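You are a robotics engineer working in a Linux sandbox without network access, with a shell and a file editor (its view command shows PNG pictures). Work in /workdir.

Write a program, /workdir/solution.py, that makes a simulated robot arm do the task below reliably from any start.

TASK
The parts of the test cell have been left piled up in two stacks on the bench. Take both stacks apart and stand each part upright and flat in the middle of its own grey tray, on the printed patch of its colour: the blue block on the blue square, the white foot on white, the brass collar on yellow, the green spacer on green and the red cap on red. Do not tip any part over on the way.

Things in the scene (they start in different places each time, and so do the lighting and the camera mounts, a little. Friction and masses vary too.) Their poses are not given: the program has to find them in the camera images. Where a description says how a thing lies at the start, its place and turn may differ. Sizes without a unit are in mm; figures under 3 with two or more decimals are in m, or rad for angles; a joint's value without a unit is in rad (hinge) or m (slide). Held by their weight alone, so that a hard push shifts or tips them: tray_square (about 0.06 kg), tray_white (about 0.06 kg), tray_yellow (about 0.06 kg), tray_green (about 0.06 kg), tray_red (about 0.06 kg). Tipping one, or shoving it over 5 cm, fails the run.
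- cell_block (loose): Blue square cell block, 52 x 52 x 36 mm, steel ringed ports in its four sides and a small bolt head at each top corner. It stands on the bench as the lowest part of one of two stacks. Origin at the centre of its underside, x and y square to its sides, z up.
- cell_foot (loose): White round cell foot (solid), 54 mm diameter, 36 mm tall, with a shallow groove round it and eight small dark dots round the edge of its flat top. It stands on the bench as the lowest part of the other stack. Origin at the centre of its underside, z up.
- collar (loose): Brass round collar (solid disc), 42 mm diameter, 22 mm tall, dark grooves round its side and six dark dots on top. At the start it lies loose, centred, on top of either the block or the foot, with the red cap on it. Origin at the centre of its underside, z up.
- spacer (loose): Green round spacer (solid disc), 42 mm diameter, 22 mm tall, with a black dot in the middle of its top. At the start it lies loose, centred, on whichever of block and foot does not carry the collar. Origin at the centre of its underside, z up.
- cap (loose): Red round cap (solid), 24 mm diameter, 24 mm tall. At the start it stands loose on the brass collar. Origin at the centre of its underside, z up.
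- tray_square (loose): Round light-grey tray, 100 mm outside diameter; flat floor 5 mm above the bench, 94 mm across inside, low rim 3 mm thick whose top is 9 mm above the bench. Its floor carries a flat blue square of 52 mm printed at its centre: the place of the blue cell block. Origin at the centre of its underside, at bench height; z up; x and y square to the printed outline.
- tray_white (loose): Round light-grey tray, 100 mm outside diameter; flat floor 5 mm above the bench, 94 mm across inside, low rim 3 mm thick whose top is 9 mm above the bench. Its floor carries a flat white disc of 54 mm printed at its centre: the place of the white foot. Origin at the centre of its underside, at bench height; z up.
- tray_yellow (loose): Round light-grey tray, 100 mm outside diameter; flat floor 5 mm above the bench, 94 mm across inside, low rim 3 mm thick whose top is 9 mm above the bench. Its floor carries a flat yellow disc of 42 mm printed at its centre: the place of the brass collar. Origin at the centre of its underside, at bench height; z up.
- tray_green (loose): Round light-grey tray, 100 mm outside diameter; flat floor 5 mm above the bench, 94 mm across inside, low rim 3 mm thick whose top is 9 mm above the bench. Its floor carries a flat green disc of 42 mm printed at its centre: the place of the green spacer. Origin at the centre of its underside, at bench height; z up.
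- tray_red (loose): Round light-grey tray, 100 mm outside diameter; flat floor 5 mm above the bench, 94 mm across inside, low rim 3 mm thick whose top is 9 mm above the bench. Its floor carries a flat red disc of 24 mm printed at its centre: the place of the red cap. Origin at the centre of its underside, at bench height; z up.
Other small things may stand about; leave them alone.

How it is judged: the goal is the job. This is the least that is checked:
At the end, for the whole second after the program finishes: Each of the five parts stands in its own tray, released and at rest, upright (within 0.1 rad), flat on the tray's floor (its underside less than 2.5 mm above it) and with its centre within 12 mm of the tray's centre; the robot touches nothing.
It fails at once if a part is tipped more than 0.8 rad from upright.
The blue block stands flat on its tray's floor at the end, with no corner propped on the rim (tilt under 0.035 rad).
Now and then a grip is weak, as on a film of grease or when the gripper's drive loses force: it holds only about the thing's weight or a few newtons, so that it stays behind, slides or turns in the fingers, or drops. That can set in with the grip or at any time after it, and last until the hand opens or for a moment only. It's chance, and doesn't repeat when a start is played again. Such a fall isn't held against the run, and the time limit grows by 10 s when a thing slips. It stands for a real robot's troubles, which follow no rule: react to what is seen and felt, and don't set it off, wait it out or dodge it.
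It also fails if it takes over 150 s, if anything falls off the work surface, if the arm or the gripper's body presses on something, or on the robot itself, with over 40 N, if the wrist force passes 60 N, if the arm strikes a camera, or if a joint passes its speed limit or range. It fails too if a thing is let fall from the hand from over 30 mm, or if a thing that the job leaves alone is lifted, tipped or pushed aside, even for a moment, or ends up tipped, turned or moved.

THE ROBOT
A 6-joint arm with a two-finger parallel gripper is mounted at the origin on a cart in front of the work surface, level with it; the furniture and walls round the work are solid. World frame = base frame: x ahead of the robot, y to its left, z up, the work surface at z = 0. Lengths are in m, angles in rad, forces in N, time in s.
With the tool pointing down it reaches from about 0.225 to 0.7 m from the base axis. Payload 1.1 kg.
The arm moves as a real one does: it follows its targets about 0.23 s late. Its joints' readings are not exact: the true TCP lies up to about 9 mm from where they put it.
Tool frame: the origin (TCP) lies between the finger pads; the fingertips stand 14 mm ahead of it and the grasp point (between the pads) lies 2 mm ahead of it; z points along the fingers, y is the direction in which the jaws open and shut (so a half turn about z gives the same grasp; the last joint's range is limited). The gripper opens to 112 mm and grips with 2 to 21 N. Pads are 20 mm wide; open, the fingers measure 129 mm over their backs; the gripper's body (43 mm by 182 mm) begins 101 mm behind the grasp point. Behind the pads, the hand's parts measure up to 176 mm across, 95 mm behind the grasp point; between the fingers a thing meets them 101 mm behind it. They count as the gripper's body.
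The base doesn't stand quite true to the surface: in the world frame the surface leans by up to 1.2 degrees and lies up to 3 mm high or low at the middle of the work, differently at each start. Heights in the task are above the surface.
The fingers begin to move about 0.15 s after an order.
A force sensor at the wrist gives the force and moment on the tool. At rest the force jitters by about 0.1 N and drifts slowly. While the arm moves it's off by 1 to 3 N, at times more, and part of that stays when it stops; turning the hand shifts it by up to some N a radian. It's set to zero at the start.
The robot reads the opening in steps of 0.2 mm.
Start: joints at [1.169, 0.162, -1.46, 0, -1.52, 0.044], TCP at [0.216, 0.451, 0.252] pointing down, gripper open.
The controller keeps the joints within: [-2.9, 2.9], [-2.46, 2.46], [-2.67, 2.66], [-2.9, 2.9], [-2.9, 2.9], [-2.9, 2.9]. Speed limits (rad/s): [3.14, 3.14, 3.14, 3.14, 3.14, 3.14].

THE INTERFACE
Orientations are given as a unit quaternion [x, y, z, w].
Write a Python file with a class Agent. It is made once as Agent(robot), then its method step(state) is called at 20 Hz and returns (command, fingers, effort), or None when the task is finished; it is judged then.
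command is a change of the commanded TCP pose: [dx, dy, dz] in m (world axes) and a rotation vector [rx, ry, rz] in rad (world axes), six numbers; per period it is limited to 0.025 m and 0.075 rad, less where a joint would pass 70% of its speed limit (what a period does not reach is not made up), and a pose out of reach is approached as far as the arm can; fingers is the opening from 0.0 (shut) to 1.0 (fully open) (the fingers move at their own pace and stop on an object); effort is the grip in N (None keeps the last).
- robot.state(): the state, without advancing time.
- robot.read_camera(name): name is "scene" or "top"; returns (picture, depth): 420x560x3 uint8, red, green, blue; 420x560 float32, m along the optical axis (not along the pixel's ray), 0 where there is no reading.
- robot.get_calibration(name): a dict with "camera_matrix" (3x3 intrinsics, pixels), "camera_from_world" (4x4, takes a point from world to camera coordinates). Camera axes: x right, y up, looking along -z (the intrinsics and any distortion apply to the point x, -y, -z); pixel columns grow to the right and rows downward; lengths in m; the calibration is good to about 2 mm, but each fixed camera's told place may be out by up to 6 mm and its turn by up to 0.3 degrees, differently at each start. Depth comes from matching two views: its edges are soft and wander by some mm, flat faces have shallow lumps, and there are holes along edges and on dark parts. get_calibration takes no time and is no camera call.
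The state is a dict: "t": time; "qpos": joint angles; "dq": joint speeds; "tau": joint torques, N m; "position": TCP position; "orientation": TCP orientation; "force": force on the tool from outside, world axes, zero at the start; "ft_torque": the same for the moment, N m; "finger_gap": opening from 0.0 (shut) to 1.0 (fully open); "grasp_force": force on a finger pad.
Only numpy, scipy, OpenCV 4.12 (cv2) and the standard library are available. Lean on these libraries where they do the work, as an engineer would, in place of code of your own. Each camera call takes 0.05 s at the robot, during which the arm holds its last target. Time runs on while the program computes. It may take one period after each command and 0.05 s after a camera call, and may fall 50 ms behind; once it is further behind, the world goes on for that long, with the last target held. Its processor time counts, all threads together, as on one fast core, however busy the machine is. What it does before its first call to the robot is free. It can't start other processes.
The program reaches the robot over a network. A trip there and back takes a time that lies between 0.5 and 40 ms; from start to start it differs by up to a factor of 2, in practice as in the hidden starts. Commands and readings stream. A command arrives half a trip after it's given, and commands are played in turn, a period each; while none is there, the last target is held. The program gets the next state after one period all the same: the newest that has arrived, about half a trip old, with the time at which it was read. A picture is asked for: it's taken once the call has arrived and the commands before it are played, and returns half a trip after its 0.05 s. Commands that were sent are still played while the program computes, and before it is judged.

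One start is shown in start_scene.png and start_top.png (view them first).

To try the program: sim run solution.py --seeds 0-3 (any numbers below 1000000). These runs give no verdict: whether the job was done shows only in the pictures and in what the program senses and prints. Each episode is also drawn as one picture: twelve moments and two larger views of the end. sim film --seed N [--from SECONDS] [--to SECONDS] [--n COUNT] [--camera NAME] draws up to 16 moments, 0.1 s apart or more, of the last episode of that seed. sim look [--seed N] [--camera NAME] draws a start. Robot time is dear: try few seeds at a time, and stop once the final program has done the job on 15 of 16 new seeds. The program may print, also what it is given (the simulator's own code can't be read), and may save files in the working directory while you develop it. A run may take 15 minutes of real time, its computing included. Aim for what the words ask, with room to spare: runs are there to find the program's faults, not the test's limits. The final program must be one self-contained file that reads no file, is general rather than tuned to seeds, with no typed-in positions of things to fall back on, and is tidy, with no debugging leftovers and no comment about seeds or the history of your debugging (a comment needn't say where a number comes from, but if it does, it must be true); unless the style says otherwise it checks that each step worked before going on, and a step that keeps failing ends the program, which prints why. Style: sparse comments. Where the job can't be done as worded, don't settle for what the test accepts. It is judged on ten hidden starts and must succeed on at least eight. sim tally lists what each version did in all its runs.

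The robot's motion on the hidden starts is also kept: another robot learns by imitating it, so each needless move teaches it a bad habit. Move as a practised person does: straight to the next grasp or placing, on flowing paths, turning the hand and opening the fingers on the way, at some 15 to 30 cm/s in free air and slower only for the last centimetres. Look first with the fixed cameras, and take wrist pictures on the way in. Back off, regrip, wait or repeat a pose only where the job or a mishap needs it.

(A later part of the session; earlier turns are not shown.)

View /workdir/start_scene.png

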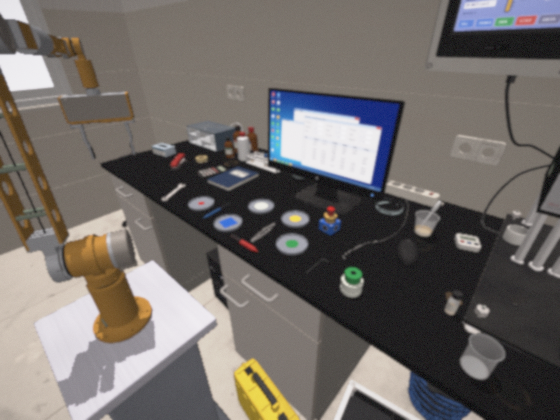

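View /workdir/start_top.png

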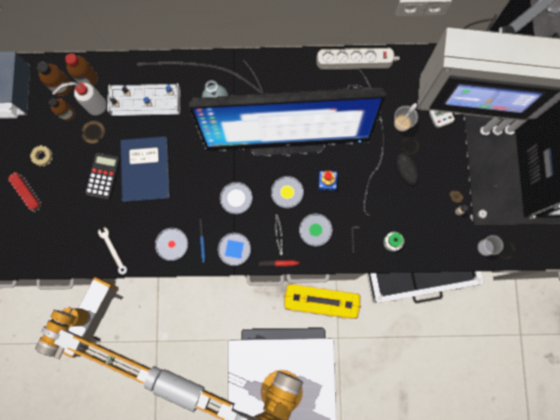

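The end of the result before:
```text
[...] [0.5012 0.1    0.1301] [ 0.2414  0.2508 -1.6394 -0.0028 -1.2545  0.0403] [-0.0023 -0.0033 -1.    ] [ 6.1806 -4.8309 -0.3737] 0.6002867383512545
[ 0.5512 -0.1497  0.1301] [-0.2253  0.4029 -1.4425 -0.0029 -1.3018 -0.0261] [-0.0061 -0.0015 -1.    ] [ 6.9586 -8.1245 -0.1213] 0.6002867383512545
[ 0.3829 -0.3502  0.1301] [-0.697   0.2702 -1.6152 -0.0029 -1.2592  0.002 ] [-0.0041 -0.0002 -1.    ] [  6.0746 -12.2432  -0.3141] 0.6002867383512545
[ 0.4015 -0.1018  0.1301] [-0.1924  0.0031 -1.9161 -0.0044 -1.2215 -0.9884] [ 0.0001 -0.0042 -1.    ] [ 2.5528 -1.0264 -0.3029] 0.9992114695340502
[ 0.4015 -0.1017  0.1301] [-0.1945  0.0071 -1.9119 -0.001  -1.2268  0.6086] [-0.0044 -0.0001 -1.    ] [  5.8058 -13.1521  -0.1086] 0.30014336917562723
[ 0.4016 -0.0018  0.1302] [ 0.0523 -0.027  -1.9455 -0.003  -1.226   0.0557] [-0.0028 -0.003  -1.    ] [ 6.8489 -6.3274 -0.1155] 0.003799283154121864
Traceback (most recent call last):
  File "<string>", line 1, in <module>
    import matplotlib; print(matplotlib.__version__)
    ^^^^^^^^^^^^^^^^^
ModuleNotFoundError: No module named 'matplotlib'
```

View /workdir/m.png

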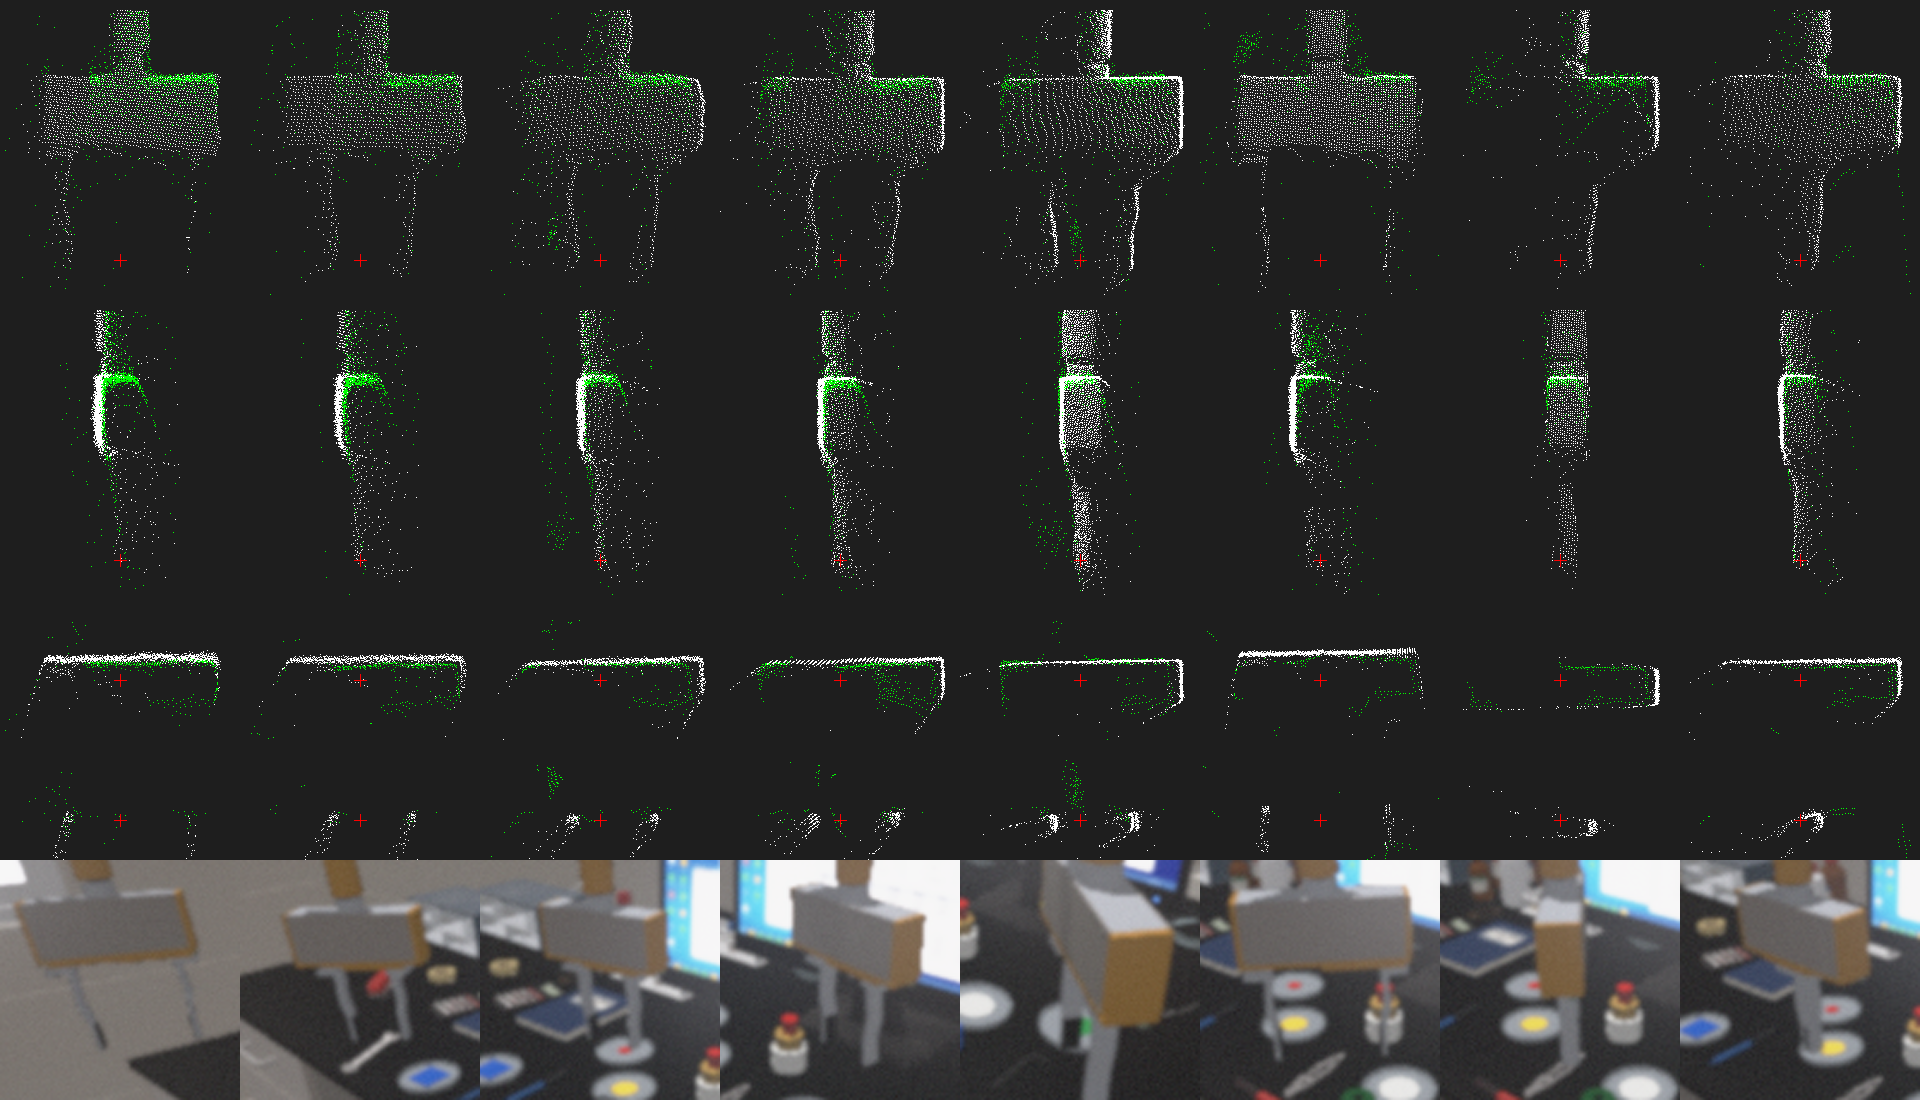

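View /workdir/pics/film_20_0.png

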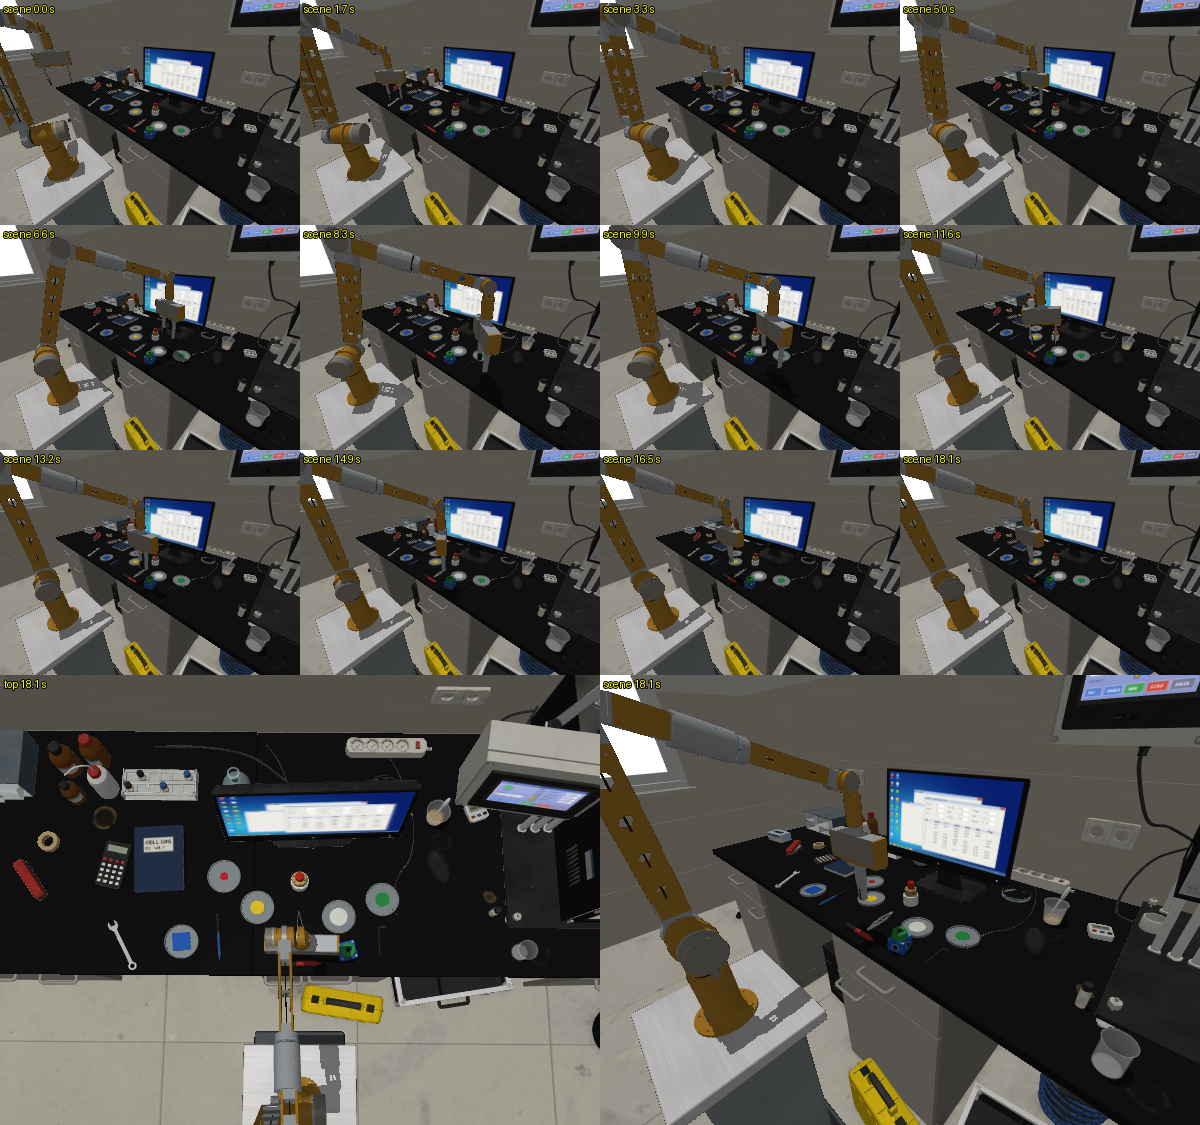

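```bash
cd /workdir; cat > an.py <<'E'
import numpy as np,pickle,cv2,glob,time
from scipy.spatial.transform import Rotation as R
from scipy import ndimage, optimize
np.set_printoptions(precision=1,suppress=True,linewidth=200)
class Cam:
    def __init__(s,cal):
        K=cal['camera_matrix'];s.f=K[0,0];s.c=K[:2,2];s.T=cal['camera_from_world'];I=np.linalg.inv(s.T);s.o=I[:3,3];s.R=I[:3,:3]
    def proj(s,p):
        q=(p-s.o)@s.R; return s.c+s.f*q[...,:2]*[1,-1]/-q[...,2:]
    def ray(s,uv):
        a=(uv-s.c)/s.f; return np.stack([a[...,0],-a[...,1],-np.ones_like(a[...,0])],-1)@s.R.T
    def cloud(s,d):
        v,u=np.mgrid[:420,:560]; P=s.o+s.ray(np.stack([u,v],-1))*d[...,None];P[d==0]=np.nan;return P
def box(lo,hi,m=.008,st=.004):
    P=[];N=[]
    for a in range(3):
        b,c=[i for i in range(3) if i!=a]
        g=np.meshgrid(np.arange(lo[b]+m,hi[b]-m+1e-6,st),np.arange(lo[c]+m,hi[c]-m+1e-6,st))
        for sg,v in((-1,lo[a]),(1,hi[a])):
            p=np.zeros((g[0].size,3));p[:,a]=v;p[:,b]=g[0].ravel();p[:,c]=g[1].ravel();n=np.zeros_like(p);n[:,a]=sg
            P.append(p);N.append(n)
    return np.vstack(P),np.vstack(N)
def icp(cam,dep,P,N):
    t=np.zeros(3)
    v=cam.o-P;m=(v*N).sum(1)/np.linalg.norm(v,axis=1)>.2;P=P[m];N=N[m]
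    for sc in(.012,.008,.005,.003,.003,.003):
        uv=np.round(cam.proj(P+t));d=dep[uv[:,1].astype(int),uv[:,0].astype(int)]
        Q=cam.o+cam.ray(uv)*d[:,None];r=((Q-P-t)*N).sum(1)
        w=(d>0)*(np.linalg.norm(Q-P-t,axis=1)<4*sc+.004)/(1+(r/sc)**2)**2
        H=(N*w[:,None]).T@N;t=t+np.linalg.solve(H+np.eye(3),N.T@(w*r))
    return t,np.diag(H),P,N,r,w
if __name__=='__main__':
  for f in('22583','06275'):
    log,sh=pickle.load(open(f'data/p{f}.pkl','rb'))
    for d in sh:
        st=d['st'];Rm=R.from_quat(st['orientation']).as_matrix()
        P,N=box((-.0215,-.091,-.183),(.0215,.091,-.101));P=P@Rm.T+st['position'];N=N@Rm.T
        cam=Cam(d['scene_cal']);t,H,P,N,r,w=icp(cam,d['scene'][0][1],P,N)
        L=(P-st['position'])@Rm;m=(abs((N@Rm)[:,0])>.9)&(w>.1)
        sl=np.linalg.lstsq(np.c_[L[m,1:],np.ones(m.sum())],r[m],rcond=None)[0] if m.sum()>10 else np.zeros(3)
        print(st['position']*1000,t*1000,t@Rm*1000,H.round(),'rms %.1f'%(1000*r[w>.1].std()),sl[:2]*1000)
  for f in sorted(glob.glob('data/g*.pkl')):
    d=pickle.load(open(f,'rb'));o=[]
    for n in('top','scene'):
        cam=Cam(d[n+'_cal']);P=cam.cloud(d[n][0][1]).reshape(-1,3)
        P=P[(P[:,0]>.33)&(P[:,0]<.65)&(abs(P[:,1])<.45)&(abs(P[:,2])<.03)]
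        A=np.c_[P[:,0]-.48,P[:,1],np.ones(len(P))];m=np.ones(len(P),bool)
        for s in(.01,.006,.004,.004):
            c=np.linalg.lstsq(A[m],P[m,2],rcond=None)[0];r=P[:,2]-A@c;m=abs(r)<s*(2 if n=='top' else .6)
        o+=[c*1000,'%.1f'%(r[m].std()*1000)]
    P=cam.cloud(d['scene'][0][1]).reshape(-1,3);P=P[(abs(P[:,1]+.03)<.2)&(P[:,0]>.5)&(P[:,0]<.9)]
    print(f,*o,np.array([np.percentile(P[(P[:,2]>z)&(P[:,2]<z+.05),0],2) for z in(.1,.2,.3)])*1000)
E
python3 an.py
```

```text
[214.  452.8 252.3] [-0.1 -0.2 -0. ] [-0.2  0.  -0. ] [ 70. 312.   0.] rms 1.9 [12.2 -7.1]
[360.2 330.  130.3] [ 7.9 -8.7  1.2] [ 0.4 11.7 -1.2] [272. 210. 113.] rms 1.8 [ 13.9 -13.4]
[501.2 100.  130.1] [  5.1 -10.3   0.9] [ 2.9 11.1 -0.9] [393.  92. 134.] rms 1.8 [ 29.7 -23.8]
[ 551.2 -149.7  130.1] [  0.2 -12.1  -1.5] [ 2.6 11.9  1.5] [460. 113. 205.] rms 1.4 [ 20.7 -21.3]
[ 382.9 -350.2  130.1] [ -4.1 -10.   -0.7] [ 3.2 10.3  0.8] [333. 264. 141.] rms 1.3 [22.6  0.2]
[ 401.5 -101.8  130.1] [-3.8 -3.9 -0. ] [-5.5  0.   0.1] [240. 252. 187.] rms 1.5 [16.9 -2.8]
[ 401.5 -101.7  130.1] [-4.2 -4.1 -0.5] [0.  5.8 0.5] [ 40.  37. 108.] rms 1.2 [0. 0.]
[401.6  -1.8 130.2] [ 3.  -8.5  1.2] [ 3.   8.5 -1.2] [541.  92. 182.] rms 1.2 [ 10.8 -12.4]
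[213.2 451.1 252.3] [ 1.   2.1 -0. ] [2.4 0.  0. ] [ 80. 358.   0.] rms 1.8 [11.8 -9. ]
[361.4 331.1 130.2] [ 7.4 -2.7 -4. ] [3.9 6.8 4.1] [304. 238.  93.] rms 1.7 [  8.2 -12. ]
[502.  101.5 130.1] [ 6.5 -5.7 -4.9] [5.2 6.8 5. ] [479. 101. 160.] rms 1.5 [ 14.6 -23.1]
[ 552.4 -149.5  130.2] [ 3.9 -8.6 -5.9] [5.5 7.6 6. ] [451. 107. 183.] rms 1.5 [22.5 -6.9]
[ 382.6 -349.7  130.1] [ 0.7 -6.9 -6.3] [5.  4.7 6.3] [341. 274. 149.] rms 1.2 [ 15.7 -11.9]
[ 402.3 -100.2  130.1] [-0.6 -0.6 -5.6] [-0.9 -0.   5.6] [243. 253. 182.] rms 1.5 [ 16.3 -15.3]
[401.7 -99.8 129.6] [-0.9 -0.9 -6. ] [0.  1.2 6. ] [39. 36. 94.] rms 1.3 [0. 0.]
[402.4  -0.1 130.2] [ 5.6 -5.9 -5.5] [5.6 5.9 5.6] [552.  88. 171.] rms 1.1 [  5.4 -17.6]
data/g03654.pkl [16.2 -8.3  0.8] 4.0 [ 19.5 -12.1  -0.9] 1.2 [714.5 722.1 726.7]
data/g06275.pkl [-10.4   2.2  -0.6] 3.9 [-12.1   2.8  -0.7] 1.2 [722.3 733.1 742.3]
data/g06584.pkl [17.6 -6.4  7.4] 4.0 [16.1 -4.8 -0.5] 1.1 [716.6 725.1 731.1]
data/g12898.pkl [20.8  2.2  1.8] 3.9 [27.2  2.2 -4.8] 1.2 [711.3 719.2 723.5]
data/g13672.pkl [-5.1 -1.  -1.4] 4.0 [-9.4  4.   8.1] 1.2 [716.5 727.8 736.2]
data/g19906.pkl [-2.8 17.7 -4.4] 4.0 [ 0.8 15.2 -2.6] 1.2 [718.  727.2 735.7]
data/g22169.pkl [29.  17.8 -1.4] 4.0 [14.3 17.6 -2.7] 1.2 [716.9 724.9 731.7]
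data/g22583.pkl [ 5.8 12.9  4.1] 4.0 [-2.2 17.1  6.8] 1.2 [714.  725.8 733.5]
data/g50307.pkl [-4.3 -0.4 -1.6] 4.0 [-0.6 -4.  -1.1] 1.2 [722.8 734.1 741.8]
data/g54591.pkl [-7.2 -6.4 -5.1] 4.0 [-8.8 -2.7  2.8] 1.2 [716.5 724.9 735.3]
data/g56484.pkl [-6.6 -1.3  1.8] 4.0 [-12.6  -3.6   5.2] 1.2 [713.  723.1 731.6]
data/g65134.pkl [ 4.  19.3  2.7] 4.0 [ 6.6 19.3 -2.6] 1.2 [715.9 724.9 730.6]
data/g69364.pkl [12.1 20.2 -2.8] 4.0 [ 6.4 19.2 -2.7] 1.2 [715.  725.  730.8]
data/g73747.pkl [11.7 -6.  -0.7] 4.0 [10.7 -7.  -6.5] 1.2 [713.3 720.9 727.3]
data/g87912.pkl [-11.7  12.4  -1.5] 4.0 [-11.5  11.2   7.7] 1.2 [718.8 730.3 736.9]
data/g99986.pkl [-0.8  4.7  5.4] 4.0 [-7.4  4.3  3.1] 1.2 [714.7 725.9 733.7]
```

```bash
cd /workdir; cat > an2.py <<'E'
from an import *
o=[]
for f in('22583','06275'):
  log,sh=pickle.load(open(f'data/p{f}.pkl','rb'));row=[]
  for d in [sh[i] for i in (1,2,3,4,7)]:
    st=d['st'];Rm=R.from_quat(st['orientation']).as_matrix()
    P,N=box((-.0215,-.091,-.183),(.0215,.091,-.101));P=P@Rm.T+st['position'];N=N@Rm.T
    cam=Cam(d['scene_cal']);t=icp(cam,d['scene'][0][1],P,N)[0]
    C=np.array([[x,y,z] for x in(-.0215,.0215) for y in(-.091,.091) for z in(-.183,-.101)]+[[x,y*(st['finger_gap']*.056+.004),z] for x in(-.01,.01) for y in(-1,1) for z in(0,.014)])@Rm.T+st['position']+t
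    uv=cam.proj(C);c=np.round(cam.proj(st['position']+[0,0,.09])).astype(int)-[38,50];s=5
    im=cv2.resize(d['scene'][0][0][c[1]:c[1]+100,c[0]:c[0]+76,::-1],None,fx=s,fy=s,interpolation=cv2.INTER_CUBIC)
    dp=d['scene'][0][1][c[1]:c[1]+100,c[0]:c[0]+76];z0=np.linalg.norm(C[0]-cam.o)
    dd=cv2.applyColorMap(np.clip((dp-z0+.2)/.5*255,0,255).astype('u1'),cv2.COLORMAP_TURBO);dd[dp==0]=0;dd=cv2.resize(dd,None,fx=s,fy=s,interpolation=0)
    q=np.round((uv-c+.5)*s-.5).astype(int)
    for I in(im,dd):
      for i in range(8):
        for b in(1,2,4):
            if not i&b: cv2.line(I,q[i],q[i|b],(0,255,0),1)
      for i in range(8,16): cv2.circle(I,q[i],1,(0,255,255),-1)
    row.append(np.vstack([im,dd]))
  o.append(np.hstack(row))
cv2.imwrite('m.png',np.vstack(o))
E
python3 an2.py
```

View /workdir/m.png

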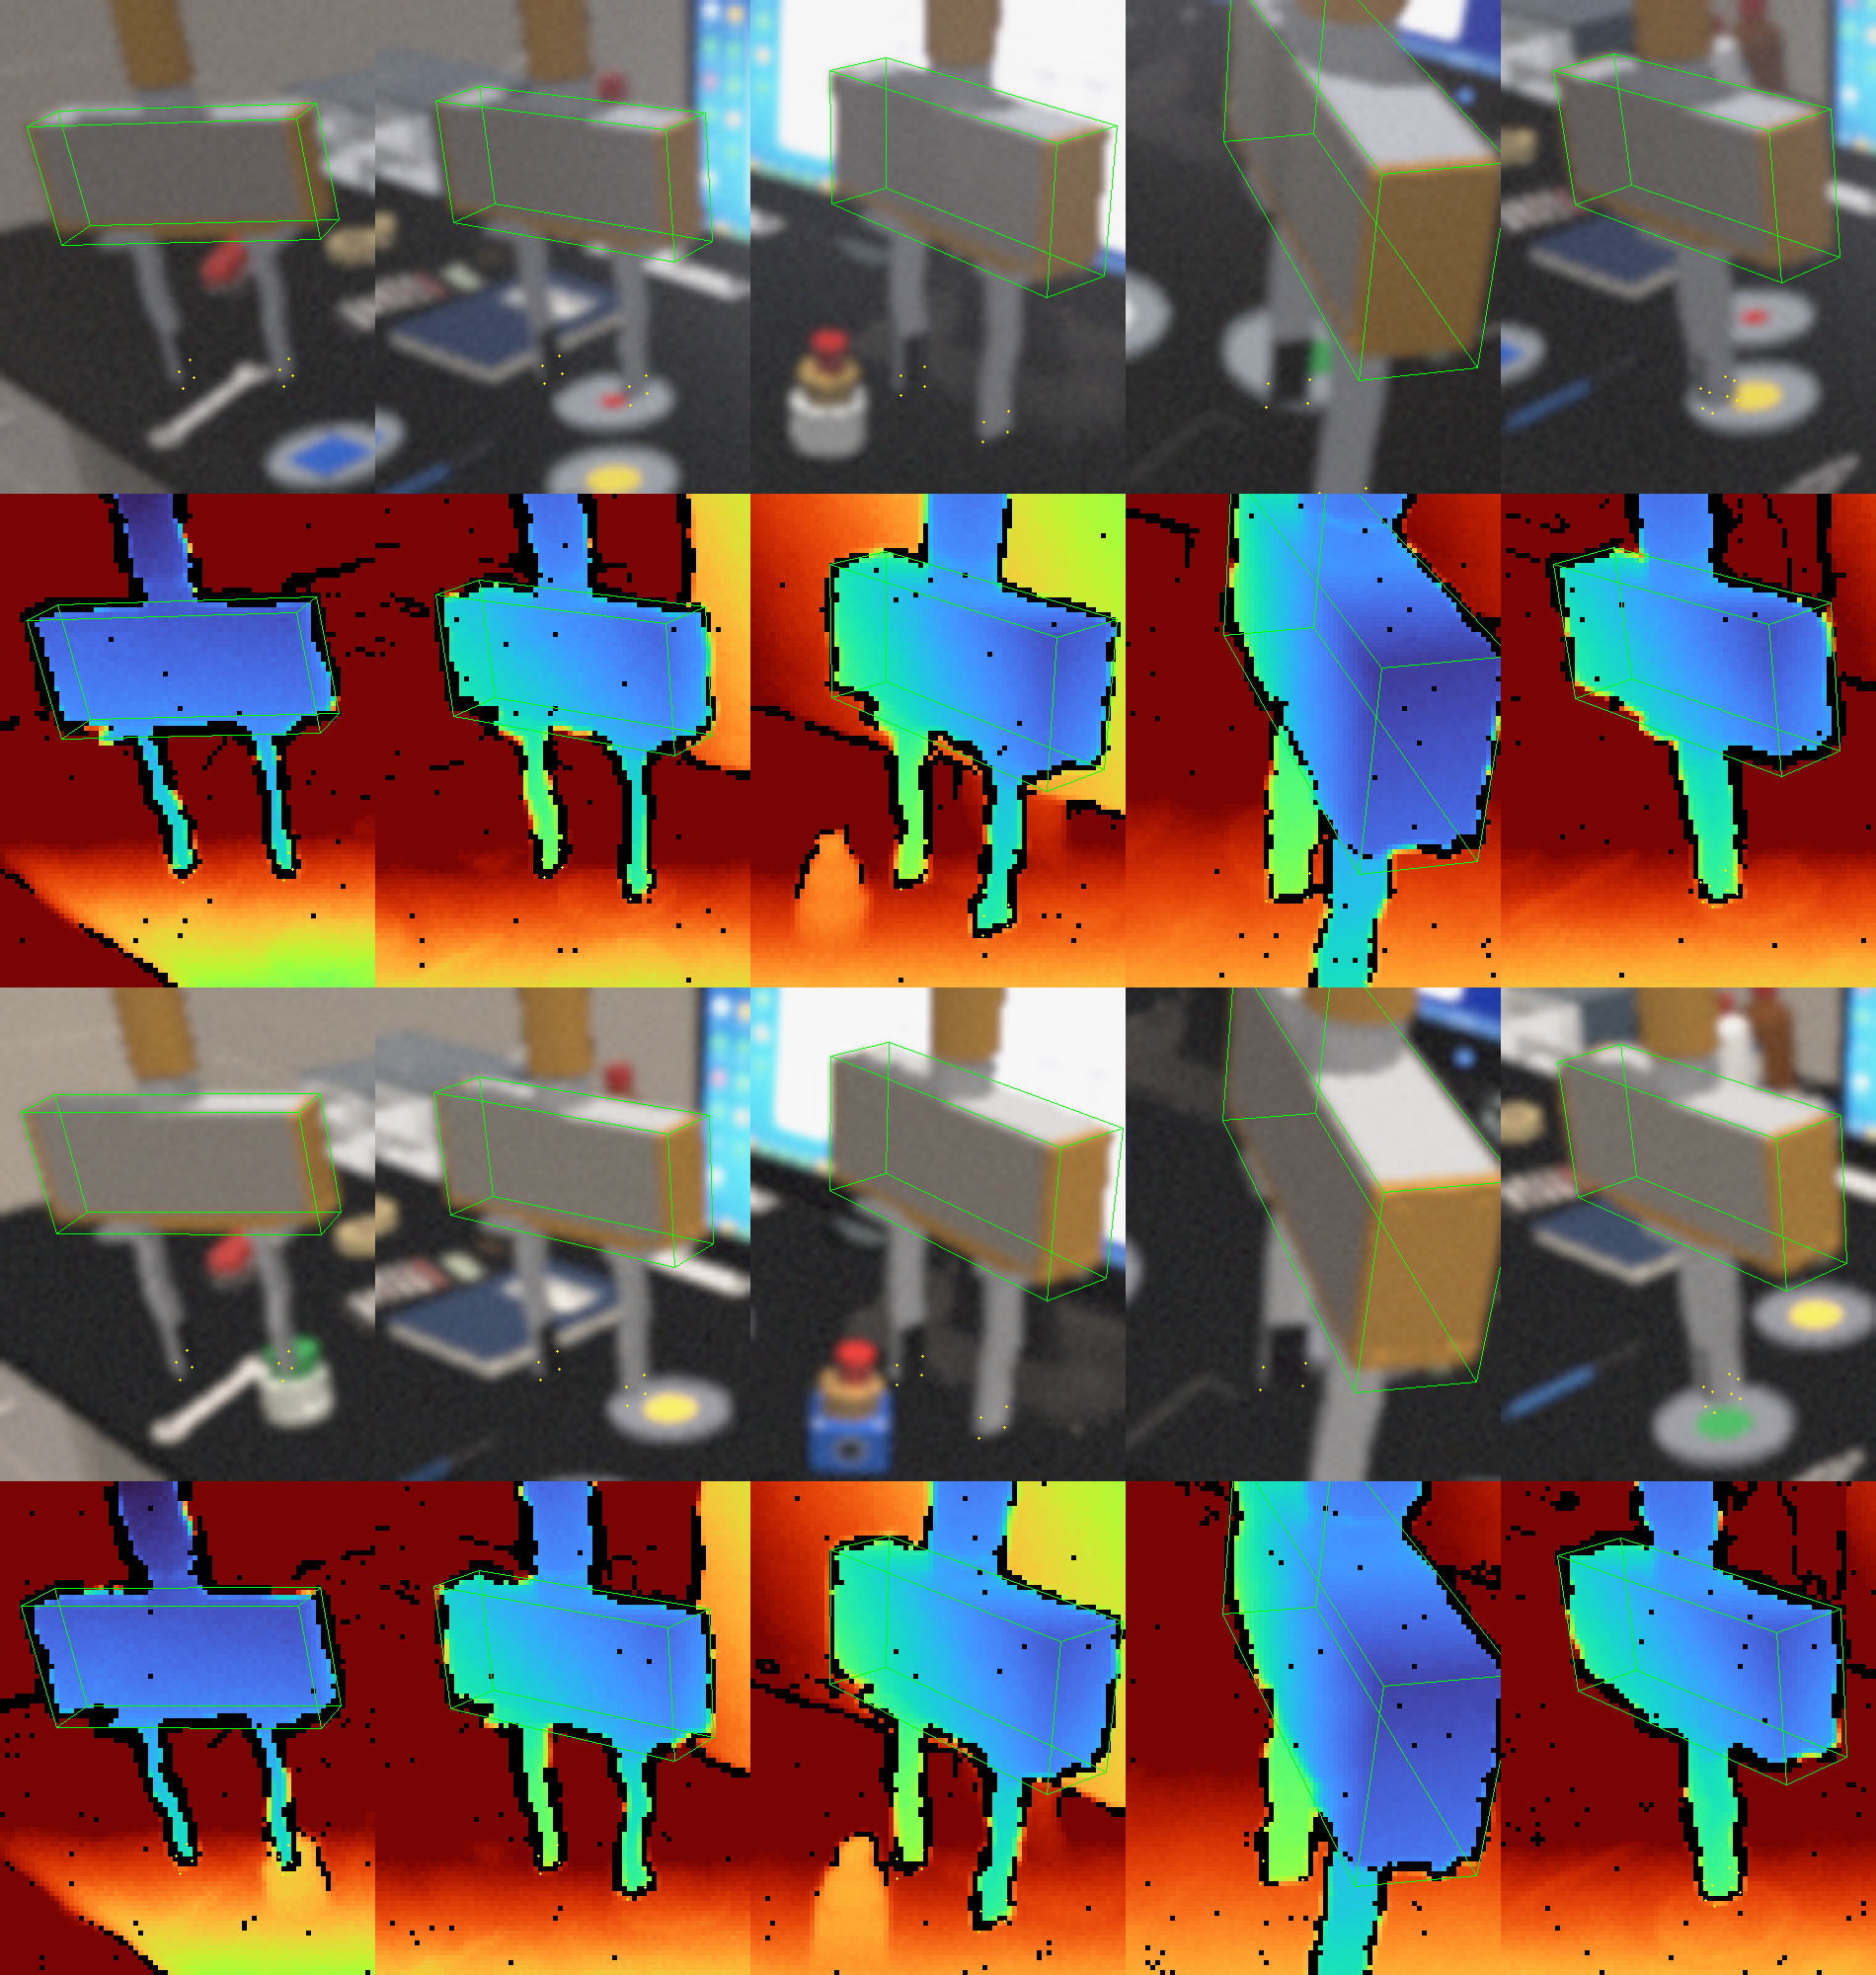

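```bash
cd /workdir; cat > an3.py <<'E'
from an import *
from scipy.special import expit
SZ=dict(block=(.052,.036),foot=(.054,.036),collar=(.042,.022),spacer=(.042,.022),cap=(.024,.024))
def outline(name,yaw=0,w=None):
    w=w or SZ[name][0]
    a=yaw+np.pi/4+np.arange(4)*np.pi/2 if name=='block' else np.arange(20)*np.pi/10
    return np.c_[np.cos(a),np.sin(a)]*w*(.7071 if name=='block' else .503)
def plane(P):
    P=P.reshape(-1,3);P=P[(P[:,0]>.33)&(P[:,0]<.65)&(abs(P[:,1])<.45)&(abs(P[:,2])<.03)]
    A=np.c_[P[:,:2],np.ones(len(P))]
    return optimize.least_squares(lambda c:A[::3]@c-P[::3,2],np.zeros(3),jac=lambda c:A[::3],loss='cauchy',f_scale=.002).x
def fitc(cam,img,pl,prisms,x0):
    def polys(x):
        out=[];z=pl@[x[0],x[1],1]
        for o,z0,z1 in prisms(x[2]):
            lo=cam.proj(np.c_[o+x[:2],np.full(len(o),z+z0)]);hi=cam.proj(np.c_[o+x[:2],np.full(len(o),z+z1)])
            if z1>z0: out.append(np.vstack([lo,hi]))
            out.append(hi)
        return [p[cv2.convexHull(p.astype('f4'),returnPoints=False)[:,0]] for p in out]
    def sd(p,px):
        e=np.roll(p,-1,0)-p;n=np.c_[e[:,1],-e[:,0]]/np.linalg.norm(e,axis=1)[:,None]
        return (px@n.T-(n*p).sum(1)).max(1)
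    x=np.array(x0,float)
    for it in range(2):
        a=np.vstack(polys(x));lo=a.min(0).astype(int)-4;hi=a.max(0).astype(int)+6
        px=np.mgrid[lo[0]:hi[0],lo[1]:hi[1]].reshape(2,-1).T
        px=px[np.min([sd(p,px) for p in polys(x)],0)<3];I=img[px[:,1],px[:,0]].astype(float)
        def res(x):
            W=[];rest=1
            for p in polys(x)[::-1]:
                al=expit(-sd(p,px)/.55);W.append(al*rest);rest=rest*(1-al)
            W=np.array(W+[rest]).T
            return (W@np.linalg.solve(W.T@W+1e-3*np.eye(W.shape[1]),W.T@I)-I).ravel()
        r=optimize.least_squares(res,x,x_scale=[.003,.003,.1],loss='soft_l1',f_scale=10,max_nfev=8,diff_step=None);x=r.x
    return x,np.sqrt((r.fun**2).mean())
def stackp(names):
    def f(yaw):
        z=0;o=[]
        for n in names: o.append((outline(n,yaw),z,z+SZ[n][1]));z+=SZ[n][1]
        return o
    return f
def trayp(n): return lambda yaw:[(outline('foot',0,.1),0,.008),(outline(n,yaw),.005,.005)]
def surf(names,yaw):
    P=[];N=[];z=0
    for i,n in enumerate(names):
        w,h=SZ[n]
        if n=='block':
            p,nn=box((-w/2,-w/2,0),(w/2,w/2,h),.006,.003);Rm=R.from_euler('z',yaw).as_matrix();m=abs(nn[:,2])<.5;P.append(p[m]@Rm.T);N.append(nn[m]@Rm.T)
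        else:
            a,zz=[g.ravel() for g in np.meshgrid(np.arange(0,6.28,.006/w),np.arange(z+.005,z+h-.004,.003))]
            nn=np.c_[np.cos(a),np.sin(a),0*a];N.append(nn);P.append(nn*w/2+np.c_[0*a,0*a,zz])
        z+=h
    g=np.mgrid[-.03:.03:.003,-.03:.03:.003].reshape(2,-1).T;g=g[np.hypot(*g.T)<w/2-.006]
    P.append(np.c_[g,np.full(len(g),z)]);N.append(np.tile([0,0,1],(len(g),1)))
    return np.vstack(P),np.vstack(N)
def masks(im):
    h,s,v=cv2.split(cv2.cvtColor(im,cv2.COLOR_RGB2HSV));c=(s>90)&(v>60)
    return dict(cap=c&((h<8)|(h>170)),collar=c&(h>12)&(h<38),spacer=c&(h>50)&(h<85),block=c&(h>100)&(h<122)&(v>100),foot=(s<40)&(v>200))
def detect(d):
    cam=Cam(d['top_cal']);im,dp=d['top'][0];P=cam.cloud(dp);pl=plane(P)
    H=P[...,2]-P[...,:2]@pl[:2]-pl[2];Hm=cv2.medianBlur(np.nan_to_num(H).astype('f4'),5)
    v,u=np.mgrid[:420,:560];ry=cam.ray(np.stack([u,v],-1))
    def onpl(uv,h):
        r=cam.ray(np.array(uv));n=np.r_[-pl[:2],1];return cam.o+r*((pl[2]+h-cam.o@n)/(r@n))[...,None]
    G=onpl(np.stack([u,v],-1),0);reach=(np.hypot(G[...,0],G[...,1])<.72)&(Hm>-.03)&(Hm<.1)&(G[...,0]>.25)
    M=masks(im);br=((im.max(2)>100)&reach&(Hm<.025)).astype('f4')
    rr=np.hypot(*np.mgrid[-22:23,-22:23])*1.76/cam.f;k=(rr<.048)/(rr<.048).sum()-((rr>.053)&(rr<.06))/((rr>.053)&(rr<.06)).sum()
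    sc=cv2.filter2D(br,-1,k);pk=np.argwhere((sc==ndimage.maximum_filter(sc,25))&(sc>.6));T={}
    for y,x in pk:
        T[max(M,key=lambda n:M[n][y-2:y+3,x-2:x+3].sum())]=onpl((x,y),.005)[:2]
    S={}
    for n,h in(('cap',.082),('spacer',.058)):
        sc=cv2.GaussianBlur((M[n]&reach&(Hm>.035)).astype('f4'),(0,0),3);y,x=np.unravel_index(sc.argmax(),sc.shape);S[n]=onpl((x,y),h)[:2]
    G=onpl(np.stack([u,v],-1),.036)[...,:2]
    bl={n:(M['block']&(np.linalg.norm(G-S[n],axis=-1)<.04)) for n in S};b=max(bl,key=lambda n:bl[n].sum())
    def yw(m,c):
        z=(G[m]-c)@[1,1j];z=z-z.mean();return np.angle(-(z**4).sum())/4
    st=[(['block' if n==b else 'foot']+(['collar','cap'] if n=='cap' else['spacer']),[*S[n],yw(bl[b],S[b])]) for n in S]
    y=yw(M['block']&(np.linalg.norm(G-T['block'],axis=-1)<.05),T['block'])
    return cam,pl,{n:[*T[n],y] for n in T},st
if __name__=='__main__':
  for f in sorted(glob.glob('data/g*.pkl')):
    d=pickle.load(open(f,'rb'));cam,pl,T,S=detect(d);sc=Cam(d['scene_cal']);ps=plane(sc.cloud(d['scene'][0][1]))
    print(f,len(T));A=[];B=[];D=[];t0=time.time()
    for n,pr,x0 in[(n,trayp(n),T[n]) for n in T]+[(n,stackp(n),x) for n,x in S]:
        a,ra=fitc(cam,d['top'][0][0],pl,pr,x0);b,rb=fitc(sc,d['scene'][0][0],ps,pr,a);A.append(a);B.append(b);dd=''
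        if isinstance(n,list):
            P,N=surf(n,a[2]);dd=[icp(sc,d['scene'][i][1],P+[b[0],b[1],ps@[b[0],b[1],1]],N)[0]*1000 for i in(0,1)]
            v=b[:2]-sc.o[:2];v/=np.linalg.norm(v);dd=[np.array([x[:2]@v,x[:2]@[v[1],-v[0]],x[2]]) for x in dd]
        D.append((n,ra,rb,dd,x0[2]))
    A=np.array(A);B=np.array(B);a=A[:,:2]@[1,1j];b=B[:,:2]@[1,1j];c=np.linalg.lstsq(np.c_[a-a.mean(),np.ones(len(a))],b,rcond=None)[0]
    r=b-(c[0]*(a-a.mean())+c[1]);print('  scale %.4f rot %.4f'%(abs(c[0]),np.angle(c[0])),np.round((c[1]-a.mean())*1000,1),time.time()-t0)
    for i,(n,ra,rb,dd,y) in enumerate(D): print('   ',A[i,:2]*1000,np.round(r[i]*1000,1),'%.0f %.0f'%(ra,rb),n,np.degrees([y,A[i,2],B[i,2]]) if 'block' in n else '',*dd)
E
OMP_NUM_THREADS=1 python3 an3.py
```

```text
data/g03654.pkl 5
  scale 0.9977 rot 0.0022 (-1.8-7.2j) 0.28967976570129395
    [596.  137.3] (-0.2-1.2j) 7 8 spacer 
    [ 604.3 -129.5] (-0.7-0.6j) 7 14 block [-24.9 -25.1 -24.4]
    [ 564.8 -284.3] (0.4-0.3j) 8 8 foot 
    [457.2 333.7] (-0.6-0.5j) 7 7 cap 
    [ 422.8 -333.7] (0.2-0.1j) 8 7 collar 
    [ 469.4 -155. ] (0.2+0.9j) 20 17 ['block', 'collar', 'cap'] [42.9 42.5 45.2] [ 0.5  0.8 -0.8] [ 0.7  1.4 -0.9]
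    [486.8 181. ] (0.7+1.9j) 19 10 ['foot', 'spacer']  [-0.7  1.5  0.7] [-0.8  2.1  0.3]
data/g06275.pkl 5
  scale 1.0037 rot 0.0007 (7.5-8.5j) 0.3165121078491211
    [651.1 190.3] (-1.2-1.4j) 7 7 collar 
    [ 587.8 -258. ] (-0.6-0.4j) 6 7 cap 
    [505.3 -91.4] (0.5+0.2j) 6 7 foot 
    [488.4 116.3] (0.1-0.5j) 5 6 spacer 
    [ 477.3 -417.8] (1+0.8j) 6 8 block [-18.1 -18.5 -19. ]
    [601.  -28.3] (-0.1-0.6j) 15 14 ['block', 'collar', 'cap'] [40.5 40.7 37. ] [ 2.   0.1 -2.3] [ 1.6  0.1 -1.2]
    [463.3 455.8] (0.4+1.8j) 16 27 ['foot', 'spacer']  [ 0.5  2.1 -1.4] [ 0.3 -0.8 -3.5]
data/g06584.pkl 5
  scale 1.0077 rot -0.0014 (4.2-0.5j) 0.2613835334777832
    [617.2 223. ] (-0.6-1.6j) 5 12 spacer 
    [ 595.1 -265.8] (-1-0.7j) 8 7 collar 
    [ 509.9 -120.5] (-0.5+0.2j) 6 6 cap 
    [497.9 343.5] (-0.3+0.3j) 7 9 foot 
    [ 468.6 -337.4] (0.1+0.2j) 6 6 block [39.8 39.8 40.1]
    [622.5 -86.3] (1.9+0.6j) 20 15 ['foot', 'collar', 'cap']  [ 1.5  2.  -0.9] [ 1.8  0.8 -5. ]
    [603.9  96.8] (0.4+1.1j) 14 14 ['block', 'spacer'] [25.8 30.9 33.2] [ 1.   1.3 -0.3] [ 0.9  1.9 -0.8]
data/g12898.pkl 5
  scale 1.0012 rot -0.0005 (-0.7+6.5j) 0.2615172863006592
    [ 607.1 -305.1] (-0.2-0.2j) 6 7 spacer 
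    [582.7  67.9] (-0.8-0.2j) 6 7 collar 
    [574.6 -73.7] (-0.6-0.2j) 7 9 foot 
    [ 538.9 -450.7] (0.7+0.8j) 6 7 block [29.3 29.4 29.5]
    [473.9 420.6] (0.1+0.3j) 6 7 cap 
    [ 636.6 -189. ] (0.3-1.1j) 12 12 ['foot', 'collar', 'cap']  [ 4.1  2.1 -4.5] [ 3.3  2.6 -4. ]
    [449.5 145. ] (0.5+0.5j) 14 9 ['block', 'spacer'] [39.  40.1 42. ] [-0.5  2.3  1.7] [0.4 1.9 2.2]
data/g13672.pkl 5
  scale 0.9938 rot -0.0013 (-2.7+3.6j) 0.24286961555480957
    [620.  -43.4] (-0.9-0.8j) 6 7 cap 
    [ 607.2 -239.4] (-0.1-0.7j) 7 9 block [-44.3 -44.3 -44.5]
    [563.  100.2] (-0.4-0.2j) 7 7 collar 
    [ 453.4 -373.2] (0.7+0.4j) 6 8 foot 
    [ 428.  -131.7] (0.4+0.4j) 6 6 spacer 
    [669.4 144.9] (0.4+0.1j) 15 12 ['foot', 'collar', 'cap']  [ 1.1  1.  -6.5] [ 1.7  0.1 -3.1]
    [464.6 170.6] (-0+0.8j) 16 9 ['block', 'spacer'] [-3.6 -3.9 -3. ] [ 0.2  1.3 -1.4] [ 0.7  1.2 -0.4]
data/g19906.pkl 5
  scale 1.0027 rot 0.0059 (3.1+2.3j) 0.24846482276916504
    [628.  69.] (-0.8-0.8j) 7 7 collar 
    [478.2 117.4] (0.3+0.2j) 7 7 block [13.1 12.7 13.1]
    [ 459.3 -126.5] 0.3j 6 7 cap 
    [ 452.8 -423.4] (0.3-0.1j) 7 8 spacer 
    [427.9 412. ] (0.1+0.7j) 7 8 foot 
    [ 546.1 -212.6] (0.2+0.2j) 18 17 ['foot', 'collar', 'cap']  [ 2.   1.4 -0.8] [1.9 1.  0.5]
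    [578.7 195.5] (-0-0.5j) 17 9 ['block', 'spacer'] [39.7 48.6 47.2] [ 1.2  2.  -2.2] [ 0.4  2.5 -2.6]
data/g22169.pkl 5
  scale 1.0029 rot -0.0076 (-4.6+0.5j) 0.2705860137939453
    [656.7 213.7] (-1.8-1.6j) 7 6 cap 
    [ 623.5 -240.7] (-0.1-0.2j) 7 8 spacer 
    [613.3  -2.6] (-1.3-1j) 6 8 foot 
    [522.5 138.2] (-0.2+0.2j) 7 7 collar 
    [ 510.1 -109.6] (0.7+0.2j) 6 7 block [-9.1 -9.1 -9.7]
    [ 443.4 -405.1] (1+0.1j) 18 13 ['block', 'collar', 'cap'] [12.8  8.8  8.2] [ 1.4  0.8 -0.4] [1.3 0.7 0.5]
    [529.7 333.3] (1.7+2.3j) 17 15 ['foot', 'spacer']  [ 0.3  2.3 -0.5] [ 1.6  2.6 -0.5]
data/g22583.pkl 5
  scale 0.9966 rot 0.0027 (-4.2-3.5j) 0.23999595642089844
    [640.9 228.4] (-1.3-1.9j) 6 8 cap 
    [ 572.8 -241.7] (-0.4-0.4j) 6 6 spacer 
    [547.8 127.7] (-0.3+0j) 6 6 collar 
    [ 520.8 -112.2] (-1.1-0.1j) 5 16 foot 
    [445.9 347.6] (0.1+1.8j) 7 6 block [6.  5.2 6.1]
    [622.2   3. ] (1.1+0.5j) 15 10 ['foot', 'collar', 'cap']  [ 2.3  0.9 -0.9] [ 1.6  2.4 -4.5]
    [ 418.4 -134.5] (1.9+0.1j) 14 31 ['block', 'spacer'] [14.2 14.  14.4] [-1.4 -1.9 -1.6] [-1.5 -1.7 -0.4]
data/g50307.pkl 4
  scale 1.0015 rot 0.0022 (6.7+3.5j) 0.23880720138549805
    [ 591.  -102.7] (-0.6-0.7j) 6 5 cap 
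    [ 562.2 -286.3] (-0+0.2j) 7 7 foot 
    [476.4 444.1] (0.1-0.5j) 7 8 spacer 
    [ 429.7 -127.7] (0.1+0j) 7 5 block [14.  14.1 14. ]
    [634.  213.8] 1.2j 18 13 ['block', 'collar', 'cap'] [39.8 27.6 31.2] [-1.2  2.8 -1.2] [-0.8  2.7 -2.7]
    [481.9  75.5] (0.3-0.2j) 17 10 ['foot', 'spacer']  [1.  0.2 1.8] [1.  1.  0.8]
data/g54591.pkl 5
  scale 1.0006 rot 0.0014 (-10.9+1.6j) 0.28018999099731445
    [643.8  -1. ] (-0.9-0.9j) 7 7 collar 
    [ 603.5 -312. ] (-0.6+0.1j) 7 8 block [10.1  9.9  9.9]
    [524.2 -95.9] (-0.5-1.1j) 6 7 cap 
    [495.6 384.1] (-0.7-2j) 6 6 spacer 
    [ 463.7 -351.9] (0.7+0.7j) 6 8 foot 
    [524.6 125.2] (0.4-0.1j) 18 12 ['block', 'collar', 'cap'] [24.6 27.6 27.5] [-1.2  2.5 -3.7] [-1.8  2.5 -2.1]
    [617.  294.5] (1.6+3.3j) 19 24 ['foot', 'spacer']  [-1.2  1.8 -2.5] [-2.1  1.3 -1.2]
data/g56484.pkl 5
  scale 1.0001 rot 0.0102 (1.6-1.6j) 0.26303672790527344
    [ 632.1 -244.8] (-0.5-0.2j) 8 9 block [29.4 29.4 28. ]
    [636.5 268.5] (0.5-0.1j) 7 8 foot 
    [573.4 131.1] (-0.3-0.2j) 8 6 collar 
    [441.4 430.3] (-0-0.2j) 8 8 spacer 
    [421.2 152.9] (-0.2+0.6j) 7 6 cap 
    [ 541.  -165.7] (-0.2+0.2j) 15 9 ['block', 'collar', 'cap'] [8.1 8.9 9.1] [ 0.7  1.7 -2.9] [ 0.5  2.2 -2. ]
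    [ 452.4 -382.4] (0.7-0.1j) 15 13 ['foot', 'spacer']  [-0.1  0.9 -0.9] [ 0.1  0.4 -0.6]
data/g65134.pkl 5
  scale 1.0014 rot -0.0024 (3.6-8.3j) 0.28435349464416504
    [647.1 -38.5] (-1.1-1.6j) 6 7 cap 
    [597.6 267.4] (-0.9+0.1j) 5 9 spacer 
    [575.6  95.2] (-0.5-0.1j) 6 9 foot 
    [ 456.6 -428.5] (-1.4-0.5j) 7 8 block [16.5 16.3 15.5]
    [443.5 372. ] (0.9+1j) 6 7 collar 
    [ 488.3 -305.3] (3.3+1.1j) 22 22 ['foot', 'collar', 'cap']  [-2.8  0.3 -0.9] [-2.4  0.7 -1.2]
    [ 457.1 -124.5] (-0.3+0.1j) 15 12 ['block', 'spacer'] [-13.8 -13.9 -15.3] [-0.2  0.2 -0. ] [ 0.5  0.5 -1.2]
data/g69364.pkl 5
  scale 0.9990 rot 0.0006 (-8+3.3j) 0.28883790969848633
    [616.9 262. ] (-0.7-0.9j) 8 8 cap 
    [ 547.4 -103.1] (0.3+0.3j) 7 7 block [33.3 32.9 32.6]
    [549.1 125.7] (-0.2+0.2j) 8 7 spacer 
    [ 506.6 -445.4] (0.3+0.4j) 8 8 collar 
    [458.5 406.8] (0.4+1.2j) 9 7 foot 
    [639.   14.5] (-0.4-1j) 24 11 ['foot', 'collar', 'cap']  [ 3.4  1.9 -3.3] [ 2.7  1.3 -1.1]
    [ 648.1 -209.5] (0.3-0.2j) 16 9 ['block', 'spacer'] [-14.9 -15.1 -16.1] [0.6 2.2 0.6] [-0.8  1.8 -0.4]
data/g73747.pkl 5
  scale 1.0036 rot 0.0018 (4.8+0.1j) 0.28093624114990234
    [656.  264.8] (-0.7-0.9j) 8 9 block [11.2 10.9 10.7]
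    [615.4  69.7] (-1-1j) 9 8 collar 
    [ 587.6 -270.9] (-1.2-0.5j) 8 24 foot 
    [573.1 -96.4] (-0.8+0j) 6 6 spacer 
    [414.8 143.1] (0.4+0.9j) 8 7 cap 
    [448.5 318.7] (0.7+1.5j) 18 10 ['block', 'collar', 'cap'] [21.3 17.6 19.7] [ 0.2  1.8 -1. ] [-0.3  1.6 -5.1]
    [ 509.  -346.3] (2.6-0j) 21 32 ['foot', 'spacer']  [-0.3  1.7 -0.5] [-0.1  1.4 -0.8]
data/g87912.pkl 5
  scale 0.9967 rot 0.0014 (0.1-3.2j) 0.28406572341918945
    [581.8 -59.6] (-0.1-0.5j) 4 6 cap 
    [565.9 152.5] (-3.6+0.1j) 4 28 block [-35.8 -36.1 -37.4]
    [ 468.3 -139. ] (0.4+0j) 6 7 foot 
    [ 457.4 -356.9] (-0.2+0j) 5 6 spacer 
    [437.3 416.5] (0.6-0.1j) 5 6 collar 
    [460.6 121.1] (2.1+1.1j) 11 19 ['foot', 'collar', 'cap']  [ 1.2  0.1 -4.3] [ 0.6  0.9 -4.5]
    [ 628.4 -194.4] (0.8-0.7j) 12 11 ['block', 'spacer'] [-40.5 -45.5 -47.8] [ 1.   2.3 -0.9] [1.5 1.8 0. ]
data/g99986.pkl 5
  scale 1.0000 rot -0.0018 (-8-2.3j) 0.2809767723083496
    [ 659.1 -203.4] (-0.6-0.4j) 5 7 block [4.4 4.2 5.3]
    [566.1 169.1] (-1.5-0.6j) 6 29 collar 
    [ 537.7 -160.5] (-0.1-0.8j) 5 7 cap 
    [ 482.6 -398.4] (0.6+0j) 6 7 spacer 
    [413.4 366.4] (-0.1+0.3j) 6 7 foot 
    [455.6 104.6] (2+1.7j) 10 27 ['foot', 'collar', 'cap']  [-1.9  0.2 -3.1] [-1.6  0.7 -2.5]
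    [666.9 130.9] (-0.4-0.2j) 12 7 ['block', 'spacer'] [-22.5 -25.4 -25.9] [ 1.8  2.3 -0.8] [ 2.4  1.5 -0.5]
```

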